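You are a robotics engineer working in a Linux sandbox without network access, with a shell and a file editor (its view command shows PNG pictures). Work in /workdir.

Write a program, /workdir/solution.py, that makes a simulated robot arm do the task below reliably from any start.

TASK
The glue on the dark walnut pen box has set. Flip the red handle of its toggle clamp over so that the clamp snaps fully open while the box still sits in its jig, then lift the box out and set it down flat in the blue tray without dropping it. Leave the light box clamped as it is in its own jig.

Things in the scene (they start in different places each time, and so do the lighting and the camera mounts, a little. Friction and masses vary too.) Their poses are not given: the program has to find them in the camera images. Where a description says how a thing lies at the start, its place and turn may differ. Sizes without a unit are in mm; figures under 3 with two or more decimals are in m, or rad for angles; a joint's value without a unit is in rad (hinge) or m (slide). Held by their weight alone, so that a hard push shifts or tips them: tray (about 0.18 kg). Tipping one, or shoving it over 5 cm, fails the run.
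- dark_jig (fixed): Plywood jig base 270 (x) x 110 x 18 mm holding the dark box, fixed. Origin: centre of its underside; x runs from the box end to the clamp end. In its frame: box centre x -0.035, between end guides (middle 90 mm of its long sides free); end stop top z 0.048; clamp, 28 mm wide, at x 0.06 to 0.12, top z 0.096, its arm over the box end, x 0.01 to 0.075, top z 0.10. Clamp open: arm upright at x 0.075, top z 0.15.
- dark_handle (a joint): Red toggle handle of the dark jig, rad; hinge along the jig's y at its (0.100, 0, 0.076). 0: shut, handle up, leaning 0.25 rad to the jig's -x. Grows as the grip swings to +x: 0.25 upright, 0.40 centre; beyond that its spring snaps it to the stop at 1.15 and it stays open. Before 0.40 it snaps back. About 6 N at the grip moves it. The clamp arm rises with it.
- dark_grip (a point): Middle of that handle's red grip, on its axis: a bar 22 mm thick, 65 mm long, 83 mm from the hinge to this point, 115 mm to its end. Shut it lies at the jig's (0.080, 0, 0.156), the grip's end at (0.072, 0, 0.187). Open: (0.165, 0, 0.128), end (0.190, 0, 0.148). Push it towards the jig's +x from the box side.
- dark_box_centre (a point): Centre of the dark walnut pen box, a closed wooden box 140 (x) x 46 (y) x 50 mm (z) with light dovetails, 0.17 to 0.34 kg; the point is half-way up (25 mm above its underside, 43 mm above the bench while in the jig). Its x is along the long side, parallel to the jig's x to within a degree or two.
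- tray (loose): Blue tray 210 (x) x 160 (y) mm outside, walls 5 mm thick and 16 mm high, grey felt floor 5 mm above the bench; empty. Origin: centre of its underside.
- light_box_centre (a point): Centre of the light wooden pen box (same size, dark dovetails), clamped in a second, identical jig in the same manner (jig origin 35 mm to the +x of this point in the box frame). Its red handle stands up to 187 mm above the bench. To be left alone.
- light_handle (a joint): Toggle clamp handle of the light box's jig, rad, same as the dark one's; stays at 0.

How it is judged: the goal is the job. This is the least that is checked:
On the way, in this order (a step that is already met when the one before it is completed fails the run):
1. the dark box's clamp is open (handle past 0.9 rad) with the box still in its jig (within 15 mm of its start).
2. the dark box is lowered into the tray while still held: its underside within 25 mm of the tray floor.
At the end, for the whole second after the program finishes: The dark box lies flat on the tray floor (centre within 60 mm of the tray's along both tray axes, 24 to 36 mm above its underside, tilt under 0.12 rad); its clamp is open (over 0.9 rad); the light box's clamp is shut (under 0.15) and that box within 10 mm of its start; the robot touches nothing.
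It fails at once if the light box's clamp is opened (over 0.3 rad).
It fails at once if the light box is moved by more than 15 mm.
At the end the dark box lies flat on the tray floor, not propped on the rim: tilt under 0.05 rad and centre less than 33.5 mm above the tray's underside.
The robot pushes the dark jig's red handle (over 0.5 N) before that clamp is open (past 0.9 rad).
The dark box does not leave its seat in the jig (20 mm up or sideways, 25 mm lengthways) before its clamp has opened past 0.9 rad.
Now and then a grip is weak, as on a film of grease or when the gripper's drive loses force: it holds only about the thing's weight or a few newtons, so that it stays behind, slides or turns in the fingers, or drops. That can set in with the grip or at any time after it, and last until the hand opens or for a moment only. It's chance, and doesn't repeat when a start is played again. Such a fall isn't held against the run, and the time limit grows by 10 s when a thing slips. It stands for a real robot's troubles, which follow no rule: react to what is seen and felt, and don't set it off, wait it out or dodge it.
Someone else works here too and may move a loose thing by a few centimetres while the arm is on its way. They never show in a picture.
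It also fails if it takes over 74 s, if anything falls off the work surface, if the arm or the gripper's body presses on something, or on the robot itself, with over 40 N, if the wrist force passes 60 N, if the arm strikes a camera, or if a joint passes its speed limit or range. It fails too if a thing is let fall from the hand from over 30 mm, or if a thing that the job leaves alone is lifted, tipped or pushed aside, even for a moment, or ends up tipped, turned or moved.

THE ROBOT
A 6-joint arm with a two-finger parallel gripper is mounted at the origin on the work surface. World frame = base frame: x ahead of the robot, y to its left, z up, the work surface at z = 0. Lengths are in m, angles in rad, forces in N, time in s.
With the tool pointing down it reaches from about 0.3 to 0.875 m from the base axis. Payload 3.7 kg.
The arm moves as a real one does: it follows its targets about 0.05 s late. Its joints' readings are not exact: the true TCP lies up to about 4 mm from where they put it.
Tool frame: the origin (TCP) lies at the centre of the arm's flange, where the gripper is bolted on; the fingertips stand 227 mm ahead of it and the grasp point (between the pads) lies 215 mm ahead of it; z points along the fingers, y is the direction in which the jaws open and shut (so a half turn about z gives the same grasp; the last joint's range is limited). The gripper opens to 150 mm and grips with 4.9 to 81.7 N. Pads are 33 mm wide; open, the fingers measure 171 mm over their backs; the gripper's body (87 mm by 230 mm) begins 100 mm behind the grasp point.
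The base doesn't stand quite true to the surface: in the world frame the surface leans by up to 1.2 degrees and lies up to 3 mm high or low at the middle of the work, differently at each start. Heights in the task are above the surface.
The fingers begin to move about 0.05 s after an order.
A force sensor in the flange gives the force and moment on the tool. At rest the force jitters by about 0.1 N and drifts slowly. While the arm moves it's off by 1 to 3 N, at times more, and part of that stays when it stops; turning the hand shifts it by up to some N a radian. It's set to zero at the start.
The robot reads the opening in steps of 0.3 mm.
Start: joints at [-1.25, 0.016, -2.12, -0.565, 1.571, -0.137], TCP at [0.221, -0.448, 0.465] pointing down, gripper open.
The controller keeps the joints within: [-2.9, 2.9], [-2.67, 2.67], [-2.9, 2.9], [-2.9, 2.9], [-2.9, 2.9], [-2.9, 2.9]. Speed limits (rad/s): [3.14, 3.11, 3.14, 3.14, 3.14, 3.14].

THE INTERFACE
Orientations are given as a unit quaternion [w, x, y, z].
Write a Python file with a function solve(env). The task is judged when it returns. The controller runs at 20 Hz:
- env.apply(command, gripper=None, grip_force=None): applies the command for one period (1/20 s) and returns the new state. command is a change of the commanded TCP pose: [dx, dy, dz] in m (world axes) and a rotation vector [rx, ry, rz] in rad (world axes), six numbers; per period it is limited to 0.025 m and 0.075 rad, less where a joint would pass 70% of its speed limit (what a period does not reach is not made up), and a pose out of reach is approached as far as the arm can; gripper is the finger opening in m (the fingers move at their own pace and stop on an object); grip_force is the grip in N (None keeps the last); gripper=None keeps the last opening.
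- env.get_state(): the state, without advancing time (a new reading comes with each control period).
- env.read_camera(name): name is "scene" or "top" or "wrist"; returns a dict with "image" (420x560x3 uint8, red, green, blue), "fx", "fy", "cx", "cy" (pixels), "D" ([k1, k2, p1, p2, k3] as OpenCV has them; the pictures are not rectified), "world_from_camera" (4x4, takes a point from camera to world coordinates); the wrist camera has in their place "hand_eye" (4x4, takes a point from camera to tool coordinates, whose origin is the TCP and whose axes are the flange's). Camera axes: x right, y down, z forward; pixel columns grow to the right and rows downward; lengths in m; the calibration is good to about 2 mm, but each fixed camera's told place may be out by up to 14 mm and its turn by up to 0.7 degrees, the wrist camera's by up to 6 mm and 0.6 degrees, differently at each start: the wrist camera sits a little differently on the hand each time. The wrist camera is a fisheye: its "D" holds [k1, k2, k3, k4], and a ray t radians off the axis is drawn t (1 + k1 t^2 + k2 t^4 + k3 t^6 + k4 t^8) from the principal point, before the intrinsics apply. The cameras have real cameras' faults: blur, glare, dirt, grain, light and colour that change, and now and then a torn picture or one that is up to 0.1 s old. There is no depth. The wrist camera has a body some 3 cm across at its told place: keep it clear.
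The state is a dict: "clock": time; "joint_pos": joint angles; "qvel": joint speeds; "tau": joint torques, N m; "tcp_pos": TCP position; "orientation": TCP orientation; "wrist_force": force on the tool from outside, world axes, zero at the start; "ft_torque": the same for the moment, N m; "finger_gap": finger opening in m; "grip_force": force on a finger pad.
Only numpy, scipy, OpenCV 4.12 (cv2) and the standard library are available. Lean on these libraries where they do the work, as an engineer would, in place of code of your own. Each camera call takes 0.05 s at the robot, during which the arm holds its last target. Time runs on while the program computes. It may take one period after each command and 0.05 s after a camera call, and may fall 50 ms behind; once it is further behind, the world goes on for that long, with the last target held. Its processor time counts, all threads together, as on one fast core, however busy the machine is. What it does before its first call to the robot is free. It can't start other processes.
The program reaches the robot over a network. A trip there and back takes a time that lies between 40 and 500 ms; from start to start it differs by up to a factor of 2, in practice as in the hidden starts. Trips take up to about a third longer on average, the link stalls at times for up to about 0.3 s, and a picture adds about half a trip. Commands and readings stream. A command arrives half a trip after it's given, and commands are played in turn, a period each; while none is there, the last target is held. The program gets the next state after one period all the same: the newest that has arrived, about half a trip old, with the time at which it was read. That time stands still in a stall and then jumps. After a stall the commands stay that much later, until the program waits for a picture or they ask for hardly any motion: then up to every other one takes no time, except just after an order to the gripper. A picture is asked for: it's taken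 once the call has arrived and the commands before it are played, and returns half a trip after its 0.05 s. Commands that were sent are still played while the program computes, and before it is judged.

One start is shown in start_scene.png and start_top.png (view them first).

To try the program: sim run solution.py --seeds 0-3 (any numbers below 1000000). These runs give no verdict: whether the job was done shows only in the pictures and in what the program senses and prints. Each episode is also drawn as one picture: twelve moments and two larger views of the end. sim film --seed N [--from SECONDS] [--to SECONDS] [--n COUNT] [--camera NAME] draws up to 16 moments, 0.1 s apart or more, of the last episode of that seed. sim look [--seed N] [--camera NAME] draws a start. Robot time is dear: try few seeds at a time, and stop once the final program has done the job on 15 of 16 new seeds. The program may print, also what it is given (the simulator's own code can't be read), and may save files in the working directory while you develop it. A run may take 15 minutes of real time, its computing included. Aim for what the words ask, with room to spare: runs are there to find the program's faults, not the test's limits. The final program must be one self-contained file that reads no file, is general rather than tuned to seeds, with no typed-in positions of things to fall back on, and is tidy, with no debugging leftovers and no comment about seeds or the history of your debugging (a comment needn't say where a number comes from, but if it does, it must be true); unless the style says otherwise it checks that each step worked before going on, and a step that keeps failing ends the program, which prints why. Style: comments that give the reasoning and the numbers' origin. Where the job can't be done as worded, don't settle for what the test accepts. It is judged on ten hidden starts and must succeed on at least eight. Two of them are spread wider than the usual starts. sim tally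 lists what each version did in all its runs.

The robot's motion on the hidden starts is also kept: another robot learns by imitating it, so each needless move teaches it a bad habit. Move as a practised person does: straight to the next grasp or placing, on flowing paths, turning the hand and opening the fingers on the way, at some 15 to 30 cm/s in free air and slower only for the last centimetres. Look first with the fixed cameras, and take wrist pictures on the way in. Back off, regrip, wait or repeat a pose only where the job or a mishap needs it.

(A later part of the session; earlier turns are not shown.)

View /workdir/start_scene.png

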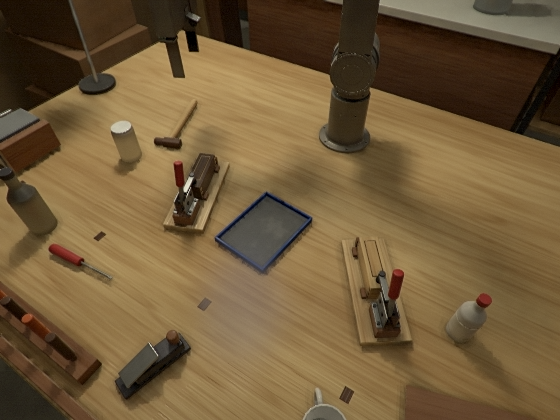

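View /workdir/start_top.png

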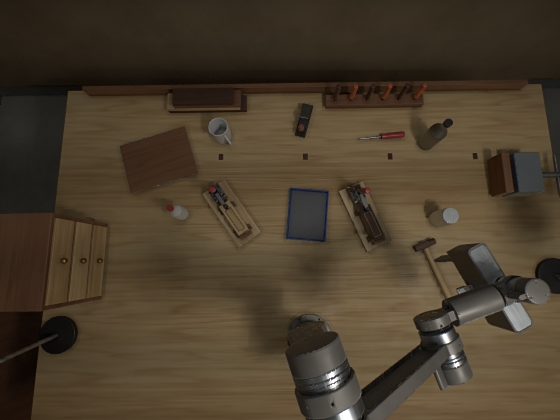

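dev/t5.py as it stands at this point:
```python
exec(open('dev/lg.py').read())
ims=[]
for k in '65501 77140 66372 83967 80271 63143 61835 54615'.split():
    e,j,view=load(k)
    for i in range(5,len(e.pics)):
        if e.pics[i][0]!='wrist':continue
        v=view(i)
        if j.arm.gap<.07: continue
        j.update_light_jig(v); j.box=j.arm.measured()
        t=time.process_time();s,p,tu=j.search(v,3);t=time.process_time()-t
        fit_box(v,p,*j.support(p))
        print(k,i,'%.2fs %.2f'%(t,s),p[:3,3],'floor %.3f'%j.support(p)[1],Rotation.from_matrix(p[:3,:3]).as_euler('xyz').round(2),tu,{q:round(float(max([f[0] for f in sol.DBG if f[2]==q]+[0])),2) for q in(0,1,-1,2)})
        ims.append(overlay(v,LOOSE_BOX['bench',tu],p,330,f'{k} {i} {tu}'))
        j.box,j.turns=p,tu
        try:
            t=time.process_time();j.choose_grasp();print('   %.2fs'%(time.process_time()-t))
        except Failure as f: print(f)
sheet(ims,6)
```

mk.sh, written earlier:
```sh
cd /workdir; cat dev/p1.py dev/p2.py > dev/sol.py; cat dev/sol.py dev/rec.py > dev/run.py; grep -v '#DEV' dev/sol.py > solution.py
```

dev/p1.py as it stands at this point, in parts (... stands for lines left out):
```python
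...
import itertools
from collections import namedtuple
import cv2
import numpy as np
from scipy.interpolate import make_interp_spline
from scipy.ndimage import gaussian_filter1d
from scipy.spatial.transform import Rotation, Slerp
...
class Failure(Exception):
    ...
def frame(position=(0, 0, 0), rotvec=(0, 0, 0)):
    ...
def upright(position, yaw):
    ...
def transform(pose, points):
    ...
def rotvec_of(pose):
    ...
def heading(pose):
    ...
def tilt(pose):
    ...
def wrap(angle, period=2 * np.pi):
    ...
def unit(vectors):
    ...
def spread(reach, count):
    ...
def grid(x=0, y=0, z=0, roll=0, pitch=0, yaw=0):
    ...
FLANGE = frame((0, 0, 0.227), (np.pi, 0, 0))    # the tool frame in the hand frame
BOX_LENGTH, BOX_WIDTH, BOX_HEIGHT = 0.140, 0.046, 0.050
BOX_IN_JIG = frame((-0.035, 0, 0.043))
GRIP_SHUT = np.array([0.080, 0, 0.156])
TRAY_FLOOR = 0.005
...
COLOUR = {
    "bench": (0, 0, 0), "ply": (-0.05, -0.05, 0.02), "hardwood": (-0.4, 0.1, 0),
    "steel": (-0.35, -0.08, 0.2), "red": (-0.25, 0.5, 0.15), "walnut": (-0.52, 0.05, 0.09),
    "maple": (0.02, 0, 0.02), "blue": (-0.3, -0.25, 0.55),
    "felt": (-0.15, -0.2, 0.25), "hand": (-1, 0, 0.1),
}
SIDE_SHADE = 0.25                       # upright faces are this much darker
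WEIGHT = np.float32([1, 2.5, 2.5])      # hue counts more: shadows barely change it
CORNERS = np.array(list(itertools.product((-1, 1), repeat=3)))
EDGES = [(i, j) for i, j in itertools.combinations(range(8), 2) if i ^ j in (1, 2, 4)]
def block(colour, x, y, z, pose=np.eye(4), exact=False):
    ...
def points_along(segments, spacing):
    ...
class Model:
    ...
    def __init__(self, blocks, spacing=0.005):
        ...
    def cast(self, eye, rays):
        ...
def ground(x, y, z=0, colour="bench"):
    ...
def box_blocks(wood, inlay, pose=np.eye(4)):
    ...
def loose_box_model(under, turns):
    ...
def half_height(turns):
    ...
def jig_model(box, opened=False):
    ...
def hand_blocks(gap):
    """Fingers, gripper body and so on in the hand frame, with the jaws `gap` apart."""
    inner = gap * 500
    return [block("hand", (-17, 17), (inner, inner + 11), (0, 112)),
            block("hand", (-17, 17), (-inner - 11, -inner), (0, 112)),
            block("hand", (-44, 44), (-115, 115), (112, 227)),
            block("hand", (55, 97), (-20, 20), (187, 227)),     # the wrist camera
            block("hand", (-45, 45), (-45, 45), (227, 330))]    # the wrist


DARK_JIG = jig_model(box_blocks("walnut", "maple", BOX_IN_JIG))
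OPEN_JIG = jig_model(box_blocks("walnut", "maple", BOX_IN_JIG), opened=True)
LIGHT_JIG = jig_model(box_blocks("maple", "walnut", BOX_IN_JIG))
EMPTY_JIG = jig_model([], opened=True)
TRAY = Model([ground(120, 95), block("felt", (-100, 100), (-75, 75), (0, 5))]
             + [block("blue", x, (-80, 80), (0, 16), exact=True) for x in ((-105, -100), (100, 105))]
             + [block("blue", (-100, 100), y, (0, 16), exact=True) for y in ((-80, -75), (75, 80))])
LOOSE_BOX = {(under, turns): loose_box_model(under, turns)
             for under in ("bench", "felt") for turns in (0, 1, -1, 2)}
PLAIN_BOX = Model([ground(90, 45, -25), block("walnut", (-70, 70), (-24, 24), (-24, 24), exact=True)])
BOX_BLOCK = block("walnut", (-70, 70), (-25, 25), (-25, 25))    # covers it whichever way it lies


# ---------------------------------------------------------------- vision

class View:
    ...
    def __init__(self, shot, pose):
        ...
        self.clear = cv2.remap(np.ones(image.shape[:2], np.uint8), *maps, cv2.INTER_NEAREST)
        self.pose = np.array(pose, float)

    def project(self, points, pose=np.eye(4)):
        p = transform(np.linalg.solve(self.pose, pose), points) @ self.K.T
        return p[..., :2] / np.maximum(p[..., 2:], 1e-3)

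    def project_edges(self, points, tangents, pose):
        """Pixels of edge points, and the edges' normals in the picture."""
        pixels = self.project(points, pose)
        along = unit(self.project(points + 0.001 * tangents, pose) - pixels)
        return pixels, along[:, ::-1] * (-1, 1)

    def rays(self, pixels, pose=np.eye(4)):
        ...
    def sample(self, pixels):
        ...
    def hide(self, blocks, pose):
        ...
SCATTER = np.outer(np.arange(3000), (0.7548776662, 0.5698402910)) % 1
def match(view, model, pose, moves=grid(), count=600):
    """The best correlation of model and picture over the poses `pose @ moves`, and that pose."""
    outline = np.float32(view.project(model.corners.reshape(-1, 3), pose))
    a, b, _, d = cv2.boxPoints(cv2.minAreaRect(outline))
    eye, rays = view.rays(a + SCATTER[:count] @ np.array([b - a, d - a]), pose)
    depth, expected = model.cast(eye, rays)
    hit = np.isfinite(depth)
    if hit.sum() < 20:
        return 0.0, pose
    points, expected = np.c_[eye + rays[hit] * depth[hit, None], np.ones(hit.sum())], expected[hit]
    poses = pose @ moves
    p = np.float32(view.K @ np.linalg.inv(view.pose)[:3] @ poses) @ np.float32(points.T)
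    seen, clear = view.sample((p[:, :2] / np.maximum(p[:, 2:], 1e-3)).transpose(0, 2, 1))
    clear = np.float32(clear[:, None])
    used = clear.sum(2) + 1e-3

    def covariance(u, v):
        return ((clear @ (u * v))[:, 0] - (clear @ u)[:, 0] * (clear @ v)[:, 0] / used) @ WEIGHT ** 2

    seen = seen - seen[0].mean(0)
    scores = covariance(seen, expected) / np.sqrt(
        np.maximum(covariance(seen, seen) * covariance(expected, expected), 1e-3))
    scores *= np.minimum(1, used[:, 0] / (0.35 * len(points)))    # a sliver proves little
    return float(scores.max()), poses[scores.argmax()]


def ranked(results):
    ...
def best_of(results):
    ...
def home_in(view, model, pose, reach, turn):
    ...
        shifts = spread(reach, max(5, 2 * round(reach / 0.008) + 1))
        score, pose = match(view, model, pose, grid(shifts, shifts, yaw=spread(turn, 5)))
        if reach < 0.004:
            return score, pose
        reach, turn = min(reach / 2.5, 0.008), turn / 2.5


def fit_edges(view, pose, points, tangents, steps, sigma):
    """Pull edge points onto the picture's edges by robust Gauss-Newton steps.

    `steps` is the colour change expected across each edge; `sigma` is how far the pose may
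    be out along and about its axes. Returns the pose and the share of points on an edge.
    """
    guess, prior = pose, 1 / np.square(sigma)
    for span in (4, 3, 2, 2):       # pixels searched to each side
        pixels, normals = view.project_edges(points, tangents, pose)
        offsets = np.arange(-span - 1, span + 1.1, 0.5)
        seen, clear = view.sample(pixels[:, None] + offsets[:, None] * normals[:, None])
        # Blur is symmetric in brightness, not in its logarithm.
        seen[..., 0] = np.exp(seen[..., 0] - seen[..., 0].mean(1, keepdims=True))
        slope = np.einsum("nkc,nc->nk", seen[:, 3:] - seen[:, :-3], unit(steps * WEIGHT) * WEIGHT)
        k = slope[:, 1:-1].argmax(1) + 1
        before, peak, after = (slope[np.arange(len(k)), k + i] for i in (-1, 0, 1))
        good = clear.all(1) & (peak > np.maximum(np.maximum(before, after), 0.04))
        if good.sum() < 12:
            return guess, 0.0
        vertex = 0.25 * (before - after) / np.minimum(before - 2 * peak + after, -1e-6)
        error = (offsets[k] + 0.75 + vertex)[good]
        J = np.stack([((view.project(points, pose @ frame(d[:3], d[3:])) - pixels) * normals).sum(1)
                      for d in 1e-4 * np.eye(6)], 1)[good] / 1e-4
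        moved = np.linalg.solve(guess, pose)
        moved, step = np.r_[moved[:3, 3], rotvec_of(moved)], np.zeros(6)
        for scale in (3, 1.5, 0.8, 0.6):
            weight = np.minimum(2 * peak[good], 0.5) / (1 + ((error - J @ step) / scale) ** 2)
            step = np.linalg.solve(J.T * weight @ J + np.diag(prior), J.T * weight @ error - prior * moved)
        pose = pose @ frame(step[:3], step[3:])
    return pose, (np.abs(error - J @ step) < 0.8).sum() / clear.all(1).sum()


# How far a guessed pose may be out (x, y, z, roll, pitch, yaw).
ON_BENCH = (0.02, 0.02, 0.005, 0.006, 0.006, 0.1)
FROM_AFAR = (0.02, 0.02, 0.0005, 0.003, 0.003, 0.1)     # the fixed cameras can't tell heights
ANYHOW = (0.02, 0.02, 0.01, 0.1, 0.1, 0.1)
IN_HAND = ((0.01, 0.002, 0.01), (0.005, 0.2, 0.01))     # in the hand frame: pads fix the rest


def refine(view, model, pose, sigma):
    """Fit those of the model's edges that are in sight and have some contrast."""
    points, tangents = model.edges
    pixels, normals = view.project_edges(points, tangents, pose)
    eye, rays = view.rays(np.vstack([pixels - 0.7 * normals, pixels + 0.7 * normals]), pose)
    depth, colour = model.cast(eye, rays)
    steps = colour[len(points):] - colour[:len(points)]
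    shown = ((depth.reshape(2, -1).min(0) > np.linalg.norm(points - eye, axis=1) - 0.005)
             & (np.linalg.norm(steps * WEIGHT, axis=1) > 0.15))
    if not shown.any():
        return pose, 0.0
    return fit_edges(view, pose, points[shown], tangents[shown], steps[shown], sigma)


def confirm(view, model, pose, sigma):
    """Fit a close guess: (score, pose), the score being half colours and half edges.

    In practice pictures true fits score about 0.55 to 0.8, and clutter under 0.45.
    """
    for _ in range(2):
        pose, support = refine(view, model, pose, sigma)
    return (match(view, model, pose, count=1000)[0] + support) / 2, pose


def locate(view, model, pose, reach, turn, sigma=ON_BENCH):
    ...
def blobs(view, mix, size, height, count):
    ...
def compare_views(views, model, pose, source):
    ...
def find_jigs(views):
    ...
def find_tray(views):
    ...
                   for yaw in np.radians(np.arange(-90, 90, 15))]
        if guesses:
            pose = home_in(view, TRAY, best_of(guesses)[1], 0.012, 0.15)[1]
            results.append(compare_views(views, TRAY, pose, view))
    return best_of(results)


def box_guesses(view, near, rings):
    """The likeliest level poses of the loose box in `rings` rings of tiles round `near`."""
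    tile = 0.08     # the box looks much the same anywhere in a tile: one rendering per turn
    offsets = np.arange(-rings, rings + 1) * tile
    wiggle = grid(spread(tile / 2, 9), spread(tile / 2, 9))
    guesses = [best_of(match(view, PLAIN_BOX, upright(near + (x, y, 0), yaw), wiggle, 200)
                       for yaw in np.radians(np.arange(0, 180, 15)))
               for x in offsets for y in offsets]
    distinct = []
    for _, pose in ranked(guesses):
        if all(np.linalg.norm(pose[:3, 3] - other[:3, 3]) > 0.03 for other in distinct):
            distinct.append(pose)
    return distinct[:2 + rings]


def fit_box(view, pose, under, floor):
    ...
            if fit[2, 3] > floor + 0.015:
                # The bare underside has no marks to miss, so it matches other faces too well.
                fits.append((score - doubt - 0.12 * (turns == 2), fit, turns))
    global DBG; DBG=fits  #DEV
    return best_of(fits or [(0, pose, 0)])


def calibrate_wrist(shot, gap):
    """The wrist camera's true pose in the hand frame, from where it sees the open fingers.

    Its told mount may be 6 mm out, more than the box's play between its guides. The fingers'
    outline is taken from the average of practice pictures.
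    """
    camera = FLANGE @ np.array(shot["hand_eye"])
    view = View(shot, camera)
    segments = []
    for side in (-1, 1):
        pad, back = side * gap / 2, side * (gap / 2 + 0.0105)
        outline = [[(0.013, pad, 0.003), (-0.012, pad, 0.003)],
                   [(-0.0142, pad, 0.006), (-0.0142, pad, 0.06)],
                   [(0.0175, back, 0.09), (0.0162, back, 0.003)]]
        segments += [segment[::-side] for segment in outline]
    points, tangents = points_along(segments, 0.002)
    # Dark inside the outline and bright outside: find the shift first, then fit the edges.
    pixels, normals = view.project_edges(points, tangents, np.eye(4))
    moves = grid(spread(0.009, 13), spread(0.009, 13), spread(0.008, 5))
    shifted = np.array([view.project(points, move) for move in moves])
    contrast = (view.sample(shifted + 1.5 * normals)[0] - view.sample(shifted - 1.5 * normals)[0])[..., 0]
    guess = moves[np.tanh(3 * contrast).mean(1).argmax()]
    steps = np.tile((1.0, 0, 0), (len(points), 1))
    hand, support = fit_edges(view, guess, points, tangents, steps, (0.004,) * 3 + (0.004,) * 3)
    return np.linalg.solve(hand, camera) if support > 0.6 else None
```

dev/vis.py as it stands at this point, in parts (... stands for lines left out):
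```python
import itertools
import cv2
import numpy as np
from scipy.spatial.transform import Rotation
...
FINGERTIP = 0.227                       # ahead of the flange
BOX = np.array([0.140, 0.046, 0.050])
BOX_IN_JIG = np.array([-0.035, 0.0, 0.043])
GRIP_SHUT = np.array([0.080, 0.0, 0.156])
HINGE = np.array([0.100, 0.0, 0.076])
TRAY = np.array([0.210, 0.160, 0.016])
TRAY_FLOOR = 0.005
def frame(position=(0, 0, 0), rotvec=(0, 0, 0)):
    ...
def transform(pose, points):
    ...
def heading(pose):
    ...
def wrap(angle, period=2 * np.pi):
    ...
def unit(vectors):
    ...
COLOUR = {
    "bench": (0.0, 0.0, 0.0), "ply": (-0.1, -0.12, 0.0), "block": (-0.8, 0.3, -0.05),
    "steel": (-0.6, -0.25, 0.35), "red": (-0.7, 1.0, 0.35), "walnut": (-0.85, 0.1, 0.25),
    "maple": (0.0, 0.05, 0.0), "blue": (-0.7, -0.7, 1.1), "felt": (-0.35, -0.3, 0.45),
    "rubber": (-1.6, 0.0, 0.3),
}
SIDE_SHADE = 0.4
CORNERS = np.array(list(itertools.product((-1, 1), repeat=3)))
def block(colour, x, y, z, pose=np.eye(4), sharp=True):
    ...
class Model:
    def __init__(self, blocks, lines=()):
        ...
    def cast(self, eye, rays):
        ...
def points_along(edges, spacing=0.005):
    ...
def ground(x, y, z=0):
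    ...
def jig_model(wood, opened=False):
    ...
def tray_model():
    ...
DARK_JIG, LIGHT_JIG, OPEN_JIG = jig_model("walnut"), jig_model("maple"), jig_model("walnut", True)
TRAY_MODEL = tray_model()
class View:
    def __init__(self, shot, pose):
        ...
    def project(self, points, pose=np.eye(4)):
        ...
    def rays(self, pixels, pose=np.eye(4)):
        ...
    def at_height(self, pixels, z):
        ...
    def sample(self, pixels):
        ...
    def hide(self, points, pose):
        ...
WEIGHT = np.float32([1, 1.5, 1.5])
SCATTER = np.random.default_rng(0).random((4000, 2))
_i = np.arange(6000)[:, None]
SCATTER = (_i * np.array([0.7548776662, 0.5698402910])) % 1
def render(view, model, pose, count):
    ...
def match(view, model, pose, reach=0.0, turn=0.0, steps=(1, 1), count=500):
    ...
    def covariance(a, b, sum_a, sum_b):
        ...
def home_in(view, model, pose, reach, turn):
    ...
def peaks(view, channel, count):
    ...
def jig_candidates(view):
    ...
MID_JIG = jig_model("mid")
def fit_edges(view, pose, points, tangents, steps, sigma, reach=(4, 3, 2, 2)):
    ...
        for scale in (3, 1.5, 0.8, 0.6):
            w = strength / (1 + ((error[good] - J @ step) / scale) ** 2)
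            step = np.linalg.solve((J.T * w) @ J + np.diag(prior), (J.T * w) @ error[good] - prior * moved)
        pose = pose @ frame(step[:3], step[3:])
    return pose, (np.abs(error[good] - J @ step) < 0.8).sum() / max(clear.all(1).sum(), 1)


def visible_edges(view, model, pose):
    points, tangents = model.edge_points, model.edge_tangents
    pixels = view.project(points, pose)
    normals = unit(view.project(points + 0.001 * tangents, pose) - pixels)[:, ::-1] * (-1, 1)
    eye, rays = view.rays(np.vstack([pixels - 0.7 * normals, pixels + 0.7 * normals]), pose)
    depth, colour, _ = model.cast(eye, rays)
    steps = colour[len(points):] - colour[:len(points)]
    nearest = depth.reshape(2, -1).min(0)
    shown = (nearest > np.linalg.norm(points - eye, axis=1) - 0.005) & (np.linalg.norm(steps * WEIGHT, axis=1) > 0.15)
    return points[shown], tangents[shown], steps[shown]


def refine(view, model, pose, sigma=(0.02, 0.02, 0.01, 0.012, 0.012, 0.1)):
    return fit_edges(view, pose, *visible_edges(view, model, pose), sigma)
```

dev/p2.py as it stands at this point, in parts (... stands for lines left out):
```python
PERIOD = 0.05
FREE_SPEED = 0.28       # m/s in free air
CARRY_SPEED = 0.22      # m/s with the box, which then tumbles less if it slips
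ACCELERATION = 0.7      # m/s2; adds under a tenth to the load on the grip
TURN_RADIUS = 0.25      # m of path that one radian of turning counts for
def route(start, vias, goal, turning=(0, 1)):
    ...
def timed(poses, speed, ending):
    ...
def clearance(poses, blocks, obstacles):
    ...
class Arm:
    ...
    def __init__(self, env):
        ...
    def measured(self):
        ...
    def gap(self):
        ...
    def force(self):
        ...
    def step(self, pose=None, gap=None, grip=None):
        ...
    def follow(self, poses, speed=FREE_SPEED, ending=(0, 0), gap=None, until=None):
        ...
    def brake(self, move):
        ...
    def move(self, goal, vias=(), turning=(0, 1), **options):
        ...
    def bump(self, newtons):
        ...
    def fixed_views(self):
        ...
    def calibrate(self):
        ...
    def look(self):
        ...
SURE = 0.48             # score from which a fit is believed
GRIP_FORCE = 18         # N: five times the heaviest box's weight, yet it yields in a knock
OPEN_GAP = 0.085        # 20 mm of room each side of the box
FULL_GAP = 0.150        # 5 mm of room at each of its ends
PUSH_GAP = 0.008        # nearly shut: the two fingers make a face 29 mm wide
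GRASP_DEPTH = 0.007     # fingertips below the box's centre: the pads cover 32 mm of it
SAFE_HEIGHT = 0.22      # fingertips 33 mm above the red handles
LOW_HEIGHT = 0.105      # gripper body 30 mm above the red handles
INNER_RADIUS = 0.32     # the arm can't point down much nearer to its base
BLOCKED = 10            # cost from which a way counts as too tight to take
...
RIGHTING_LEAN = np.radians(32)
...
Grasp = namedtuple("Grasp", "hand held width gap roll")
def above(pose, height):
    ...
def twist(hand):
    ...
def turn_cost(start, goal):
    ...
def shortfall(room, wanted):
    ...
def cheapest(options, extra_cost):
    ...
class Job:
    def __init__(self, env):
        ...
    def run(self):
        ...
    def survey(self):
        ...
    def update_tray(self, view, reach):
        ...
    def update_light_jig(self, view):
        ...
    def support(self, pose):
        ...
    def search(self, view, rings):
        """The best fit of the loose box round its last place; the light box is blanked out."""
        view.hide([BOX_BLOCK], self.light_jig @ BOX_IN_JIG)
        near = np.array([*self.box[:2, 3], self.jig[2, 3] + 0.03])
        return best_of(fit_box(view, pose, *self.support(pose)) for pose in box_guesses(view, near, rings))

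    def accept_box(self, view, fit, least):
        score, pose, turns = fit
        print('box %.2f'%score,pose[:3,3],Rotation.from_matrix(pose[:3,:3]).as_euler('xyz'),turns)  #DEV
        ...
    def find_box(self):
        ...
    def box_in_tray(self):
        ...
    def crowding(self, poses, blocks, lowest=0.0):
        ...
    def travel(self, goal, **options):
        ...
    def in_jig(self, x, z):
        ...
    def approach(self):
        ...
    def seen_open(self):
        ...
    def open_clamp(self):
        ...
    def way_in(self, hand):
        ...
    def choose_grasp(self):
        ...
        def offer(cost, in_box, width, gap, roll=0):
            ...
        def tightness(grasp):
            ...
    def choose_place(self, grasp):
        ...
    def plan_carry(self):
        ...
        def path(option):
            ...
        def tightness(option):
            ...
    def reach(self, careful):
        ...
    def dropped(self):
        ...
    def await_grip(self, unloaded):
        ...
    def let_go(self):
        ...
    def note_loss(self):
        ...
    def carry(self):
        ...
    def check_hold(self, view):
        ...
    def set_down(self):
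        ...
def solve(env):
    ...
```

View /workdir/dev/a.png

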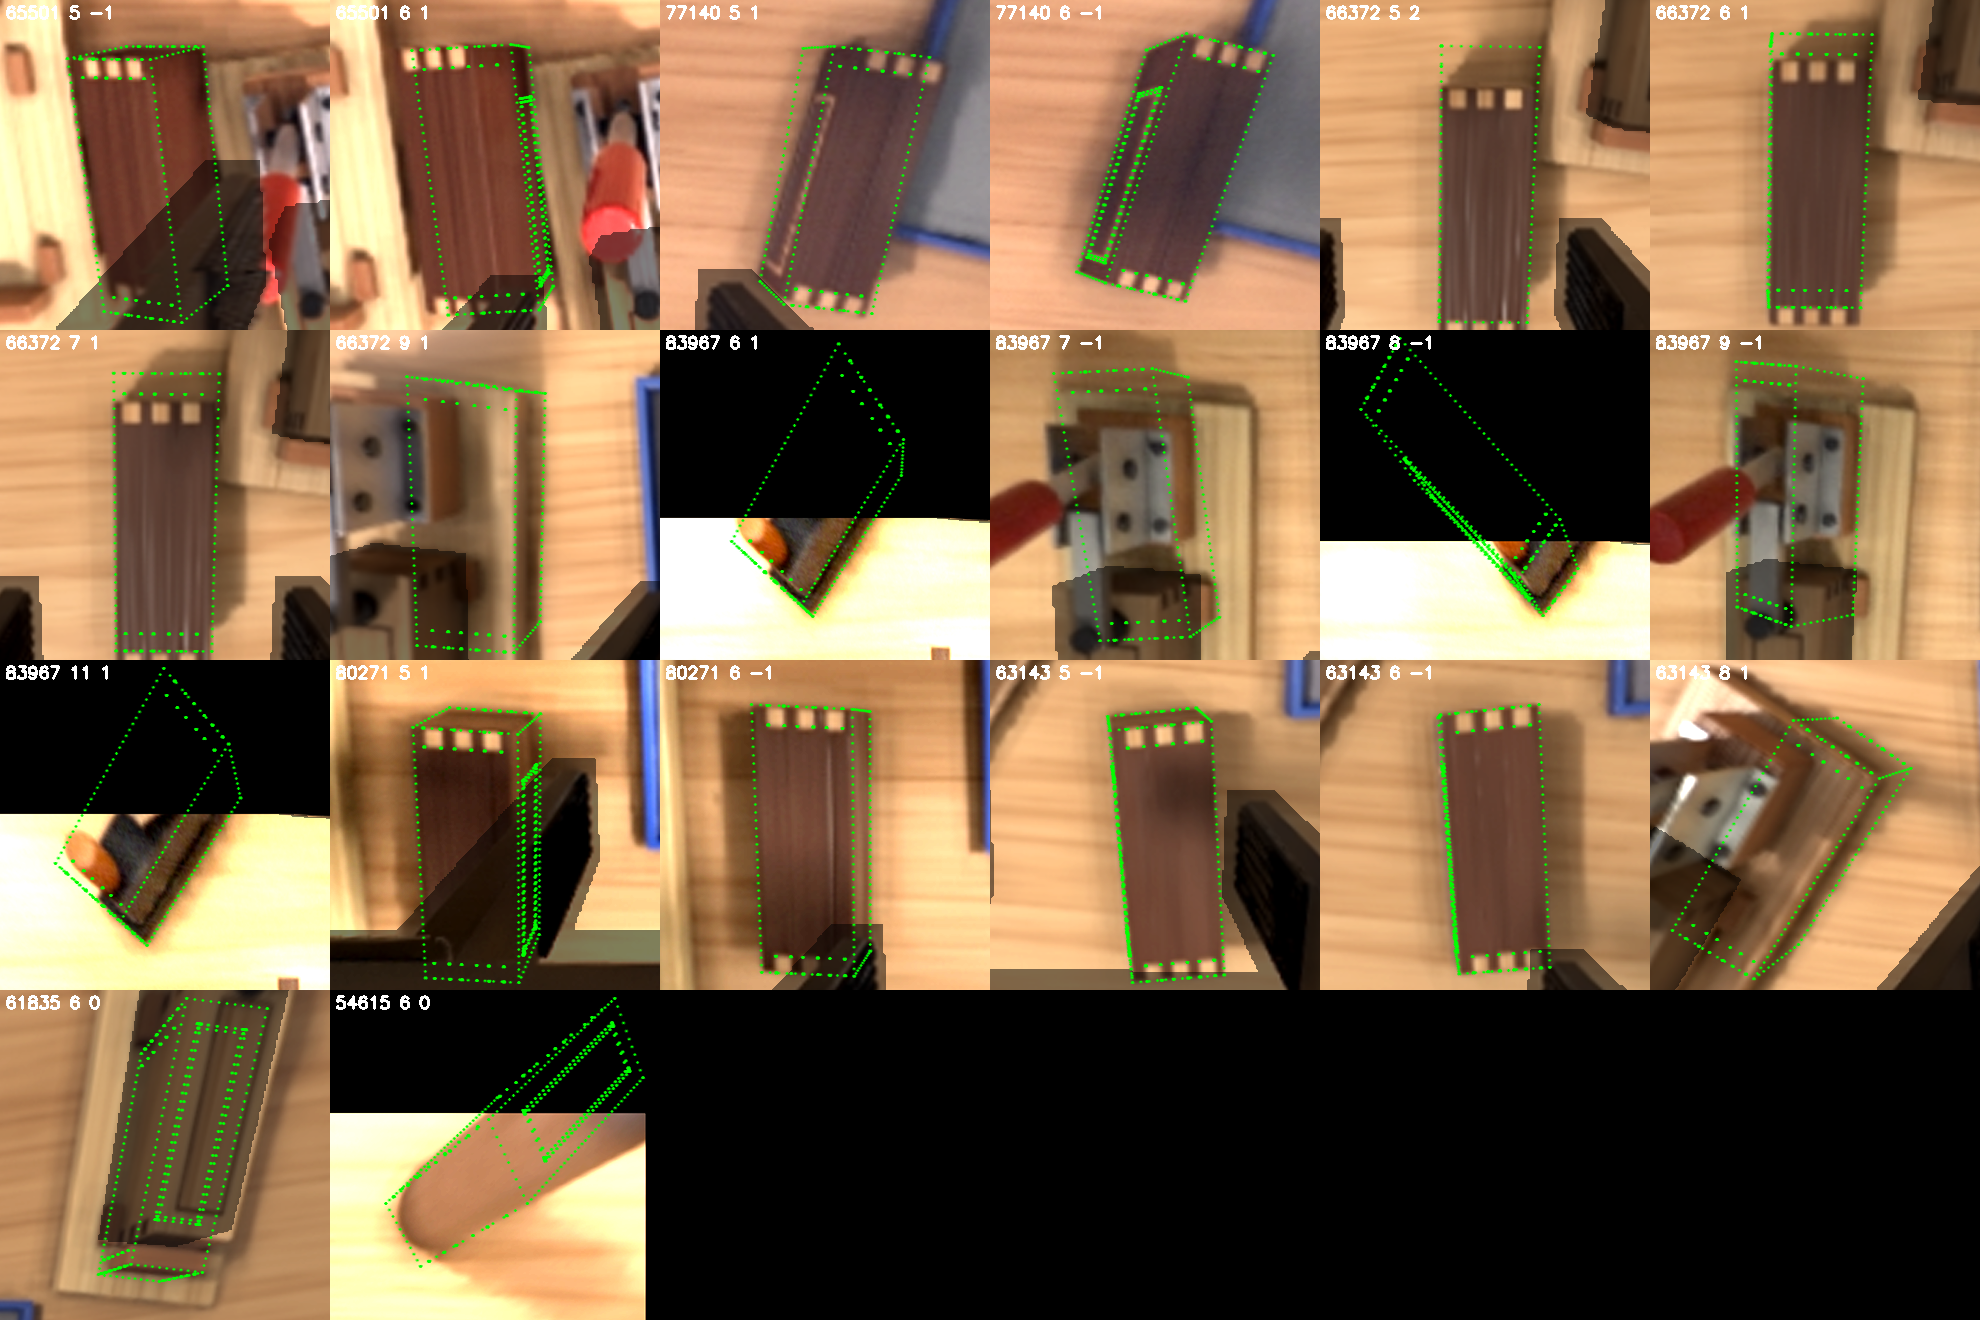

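```bash
cd /workdir; python3 - <<'E'
s=open('dev/p1.py').read()
def rep(a,b):
    global s
    assert a in s,a
    s=s.replace(a,b)
rep('''    def project_edges(''','''    def project_many(self, points, poses):
        """The points' pixels for each of a stack of poses."""
        matrices = np.float32(self.K @ np.linalg.inv(self.pose)[:3] @ poses)
        p = matrices @ np.float32(np.c_[points, np.ones(len(points))].T)
        return (p[:, :2] / np.maximum(p[:, 2:], 1e-3)).transpose(0, 2, 1)

    def project_edges(''')
rep('''    points, expected = np.c_[eye + rays[hit] * depth[hit, None], np.ones(hit.sum())], expected[hit]
    poses = pose @ moves
    p = np.float32(view.K @ np.linalg.inv(view.pose)[:3] @ poses) @ np.float32(points.T)
    seen, clear = view.sample((p[:, :2] / np.maximum(p[:, 2:], 1e-3)).transpose(0, 2, 1))
''','''    points, expected, poses = eye + rays[hit] * depth[hit, None], expected[hit], pose @ moves
    seen, clear = view.sample(view.project_many(points, poses))
''')
rep('''def fit_edges(view, pose, points, tangents, steps, sigma):
    """Pull edge points onto the picture's edges by robust Gauss-Newton steps.

    `steps` is the colour change expected across each edge; `sigma` is how far the pose may
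    be out along and about its axes. Returns the pose and the share of points on an edge.
    """
    guess, prior = pose, 1 / np.square(sigma)
''','''def visible_edges(view, model, pose):
    """Points on the edges that are in sight, their directions and the colour steps across them."""
    points, tangents = model.edges
    pixels, normals = view.project_edges(points, tangents, pose)
    eye, rays = view.rays(np.vstack([pixels - 0.7 * normals, pixels + 0.7 * normals]), pose)
    depth, colour = model.cast(eye, rays)
    steps = colour[len(points):] - colour[:len(points)]
    shown = ((depth.reshape(2, -1).min(0) > np.linalg.norm(points - eye, axis=1) - 0.005)
             & (np.linalg.norm(steps * WEIGHT, axis=1) > 0.15))
    return points[shown], tangents[shown], steps[shown]


def snap(view, edges, pose, moves):
    """Of the poses `pose @ moves`, the one with the most edge points on a step of the right kind."""
    points, tangents, steps = edges
    if len(points) < 12:
        return pose
    across = np.float32(1.2 * view.project_edges(points, tangents, pose)[1])
    pixels = view.project_many(points, pose @ moves)
    (inner, clear), (outer, _) = view.sample(pixels - across), view.sample(pixels + across)
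    contrast = np.einsum("mnc,nc->mn", outer - inner, np.float32(unit(steps * WEIGHT) * WEIGHT))
    return pose @ moves[(np.tanh(4 * contrast) * clear).sum(1).argmax()]


def fit_edges(view, edges, pose, sigma):
    """Pull edge points onto the picture's edges by robust Gauss-Newton steps.

    `sigma` is how far the pose may be out along and about its axes. Returns the pose and the
    share of the points that then lie on an edge.
    """
    points, tangents, steps = edges
    guess, prior = pose, 1 / np.square(sigma)
    if len(points) < 12:
        return guess, 0.0
''')
rep("    return pose, (np.abs(error - J @ step) < 0.8).sum() / clear.all(1).sum()","    # Hidden points are excused, but no more than four in ten.\n    return pose, (np.abs(error - J @ step) < 0.8).sum() / max(clear.all(1).sum(), 0.6 * len(points))")
a=s.index('def refine(');b=s.index('def confirm(');s=s[:a]+s[b:]
rep('refine(view, model, pose, sigma)','fit_edges(view, visible_edges(view, model, pose), pose, sigma)')
a=s.index('    points, tangents = points_along(segments, 0.002)');b=s.index('    return np.linalg.solve(hand, camera)')
s=s[:a]+'''    points, tangents = points_along(segments, 0.002)
    edges = points, tangents, np.tile((1.0, 0, 0), (len(points), 1))    # dark inside, bright outside
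    guess = snap(view, edges, np.eye(4), grid(spread(0.009, 13), spread(0.009, 13), spread(0.008, 5)))
    hand, support = fit_edges(view, edges, guess, np.full(6, 0.004))
'''+s[b:]
rep('''PLAIN_BOX = Model([ground(90, 45, -25), block("walnut", (-70, 70), (-24, 24), (-24, 24), exact=True)])''',
'''PLAIN_BOX = {under: Model([ground(90, 45, -25, under), block("walnut", (-70, 70), (-24, 24), (-24, 24), exact=True)])
             for under in ("bench", "felt")}''')
a=s.index('def box_guesses');b=s.index('def calibrate_wrist')
s=s[:a]+'''def box_guesses(view, near, rings, under):
    """The likeliest level poses of the loose box in `rings` rings of tiles round `near`."""
    tile = 0.08     # the box looks much the same anywhere in a tile: one rendering per turn
    offsets = np.arange(-rings, rings + 1) * tile
    wiggle = grid(spread(tile / 2, 9), spread(tile / 2, 9))
    guesses = [best_of(match(view, PLAIN_BOX[under], upright(near + (x, y, 0), yaw), wiggle, 200)
                       for yaw in np.radians(np.arange(0, 180, 15)))
               for x in offsets for y in offsets]
    distinct = []
    for _, pose in ranked(guesses):
        if all(np.linalg.norm(pose[:3, 3] - other[:3, 3]) > 0.03 for other in distinct):
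            distinct.append(pose)
    return distinct[:1 + rings]


def fit_box(view, pose, under, floor):
    """Fit the loose box, which may lie raised, propped or rolled over: (score, pose, turns).

    `floor` is the height of what it would lie on if it lay flat. Shadows can pull the colour
    match 20 mm off, so the edges, with inlay and dovetails, do the rest of the search.
    """
    eye = view.pose[:3, 3]
    flat = eye + (pose[:3, 3] - eye) * (floor + 0.024 - eye[2]) / (pose[2, 3] - eye[2])
    flat = home_in(view, PLAIN_BOX[under], upright(flat, heading(pose)), 0.008, 0.15)[1]
    slides = grid(spread(0.021, 15), spread(0.012, 11), yaw=spread(0.1, 5))
    # Raising it along the line of sight keeps it in place in the picture.
    sight = unit(np.linalg.solve(flat, view.pose)[:3, 3])
    tilts = grid(spread(0.003, 3), spread(0.004, 5), roll=spread(0.36, 5), pitch=spread(0.3, 3))
    props = np.vstack([frame(sight * rise) @ tilts for rise in (0.008, 0.025, 0.05)])
    fits = []
    for turns, yaw in ((0, 0), (0, np.pi), (1, 0), (-1, 0), (2, 0)):
        model, level = LOOSE_BOX[under, turns], flat @ upright((0, 0, 0), yaw)
        edges = visible_edges(view, model, level)
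        level = snap(view, edges, level, slides)
        # The bare underside has no marks to miss, so it matches other faces too well. And
        # lying flat is by far the likeliest, so a propped fit has to be clearly better.
        for start, sigma, doubt in ((level, ON_BENCH, 0), (snap(view, edges, level, props), ANYHOW, 0.05)):
            score, fit = confirm(view, model, start, sigma)
            if fit[2, 3] > floor + 0.012:
                fits.append((score - doubt - 0.15 * (turns == 2), fit, turns))
    global DBG; DBG=fits  #DEV
    return best_of(fits or [(0, pose, 0)])


'''+s[b:]
open('dev/p1.py','w').write(s)
s=open('dev/p2.py').read()
rep('''        near = np.array([*self.box[:2, 3], self.jig[2, 3] + 0.03])
        return best_of(fit_box(view, pose, *self.support(pose)) for pose in box_guesses(view, near, rings))
''','''        near = np.array([*self.box[:2, 3], self.jig[2, 3] + 0.03])
        guesses = box_guesses(view, near, rings, "bench")
        if np.linalg.norm(self.tray[:3, 3] - near) < 0.08 * (rings + 1):
            guesses += box_guesses(view, self.tray[:3, 3] + (0, 0, 0.03), 1, "felt")
        return best_of(fit_box(view, pose, *self.support(pose)) for pose in guesses)
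''')
open('dev/p2.py','w').write(s)
E
sh dev/mk.sh
export OMP_NUM_THREADS=1 OPENBLAS_NUM_THREADS=1; python3 dev/t5.py | grep -v -E "survey|^   "
```

View /workdir/dev/a.png

```text
65501 5 1.09s 0.69 [0.4602 0.1717 0.0504] floor -0.000 [-0.33 -0.02  0.04] -1 {0: 0.41, 1: 0.44, -1: 0.68, 2: 0.34}
grasp cost 1.606 (0.14, 0.15, 0) [-0.     0.    -0.005]
65501 6 1.02s 0.41 [0.4579 0.1848 0.0268] floor -0.000 [-0.15  0.    0.05] -1 {0: 0.35, 1: 0.36, -1: 0.42, 2: 0.18}
grasp cost 1.699 (0.14, 0.15, 0) [-0.     0.    -0.005]
77140 5 1.51s 0.67 [ 0.5438 -0.2003  0.0235] floor 0.000 [-0.    0.   -0.15] -1 {0: 0.37, 1: 0.61, -1: 0.67, 2: 0.32}
grasp cost 0.158 (0.14, 0.15, -1) [ 0.     -0.0026 -0.0042]
77140 6 0.97s 0.75 [ 0.5451 -0.2013  0.0246] floor 0.000 [-0.    0.   -0.15] -1 {0: 0.43, 1: 0.64, -1: 0.75, 2: 0.43}
grasp cost 0.154 (0.14, 0.15, -1) [ 0.     -0.0026 -0.0042]
66372 5 0.95s 0.81 [0.3857 0.0013 0.0239] floor 0.003 [-0.   -0.   -0.06] 1 {0: 0.48, 1: 0.81, -1: 0.64, 2: 0.52}
grasp cost 1.158 (0.05, 0.085, 0) [-0.02   0.    -0.007]
66372 6 1.00s 0.87 [0.3869 0.0013 0.0265] floor 0.003 [-0.   -0.   -0.06] 1 {0: 0.42, 1: 0.87, -1: 0.68, 2: 0.47}
grasp cost 1.176 (0.05, 0.085, 0) [-0.02   0.    -0.007]
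66372 7 0.98s 0.81 [0.3858 0.0012 0.0245] floor 0.003 [-0.   -0.   -0.06] 1 {0: 0.43, 1: 0.81, -1: 0.55, 2: 0.57}
grasp cost 0.664 (0.14, 0.15, 1) [-0.      0.0026 -0.0042]
66372 9 1.44s 0.86 [ 0.5579 -0.3266  0.0267] floor 0.005 [-0.    0.   -0.07] 1 {0: 0.36, 1: 0.86, -1: 0.69, 2: 0.58}
grasp cost 0.249 (0.14, 0.15, 1) [-0.      0.0026 -0.0042]
83967 6 1.48s 0.70 [ 0.5086 -0.0129  0.0222] floor 0.005 [ 0.  -0.  -3.1] 1 {0: 0.5, 1: 0.7, -1: 0.65, 2: 0.35}
grasp cost 1.561 (0.05, 0.085, 0) [-0.    -0.    -0.007]
83967 7 1.40s 0.70 [ 0.5113 -0.0145  0.0265] floor 0.005 [-0.   -0.    0.04] -1 {0: 0.43, 1: 0.62, -1: 0.7, 2: 0.46}
grasp cost 1.481 (0.05, 0.085, 0) [ 0.     0.    -0.007]
83967 8 1.50s 0.62 [ 0.5094 -0.0132  0.0249] floor 0.005 [ 0.   -0.    0.05] -1 {0: 0.43, 1: 0.42, -1: 0.62, 2: 0.31}
grasp cost 1.421 (0.05, 0.085, 0) [ 0.     0.    -0.007]
83967 9 1.36s 0.66 [ 0.5113 -0.0141  0.0286] floor 0.005 [ 0.   -0.    0.05] -1 {0: 0.31, 1: 0.53, -1: 0.66, 2: 0.34}
grasp cost 1.417 (0.05, 0.085, 0) [ 0.     0.    -0.007]
83967 11 1.44s 0.82 [ 0.5325 -0.056   0.0249] floor 0.005 [ 0.   -0.    0.01] -1 {0: 0.52, 1: 0.6, -1: 0.82, 2: 0.52}
grasp cost 0.724 (0.14, 0.15, -1) [ 0.     -0.0026 -0.0042]
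80271 5 1.42s 0.68 [ 0.4835 -0.1059  0.0326] floor -0.001 [-0.05 -0.04 -0.05] -1 {0: 0.39, 1: 0.68, -1: 0.69, 2: 0.37}
grasp cost 1.151 (0.05, 0.085, 0) [-0.02   0.    -0.007]
80271 6 1.29s 0.72 [ 0.4828 -0.1028  0.0266] floor -0.001 [ 0.   -0.   -0.04] -1 {0: 0.48, 1: 0.53, -1: 0.55, 2: 0.34}
grasp cost 1.154 (0.05, 0.085, 0) [-0.02   0.    -0.007]
63143 5 1.39s 0.90 [ 0.434  -0.0351  0.0221] floor 0.001 [-0.   -0.    0.18] -1 {0: 0.52, 1: 0.76, -1: 0.9, 2: 0.73}
grasp cost 0.247 (0.14, 0.15, -1) [-0.      0.0026  0.0042]
63143 6 1.45s 0.86 [ 0.4356 -0.038   0.0228] floor 0.001 [-0.1  -0.    0.18] -1 {0: 0.43, 1: 0.68, -1: 0.86, 2: 0.55}
grasp cost 0.463 (0.14, 0.15, -1) [-0.      0.0026  0.0042]
63143 8 1.48s 0.94 [ 0.6234 -0.1648  0.0236] floor 0.005 [-0.   -0.    0.13] -1 {0: 0.48, 1: 0.76, -1: 0.94, 2: 0.63}
grasp cost 0.283 (0.14, 0.15, -1) [-0.      0.0026  0.0042]
61835 6 1.44s 0.72 [0.3906 0.2879 0.0288] floor 0.005 [-0.   -0.   -0.15] 0 {0: 0.72, 1: 0.41, -1: 0.29, 2: 0.62}
grasp cost 0.004 (0.046, 0.085, 0) [ 0.     0.    -0.007]
54615 6 1.37s 0.81 [ 0.4723 -0.2551  0.024 ] floor 0.005 [-0.   -0.    0.01] 0 {0: 0.81, 1: 0.35, -1: 0.34, 2: 0.74}
grasp cost 0.093 (0.046, 0.066, 0) [ 0.     0.    -0.007]
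```

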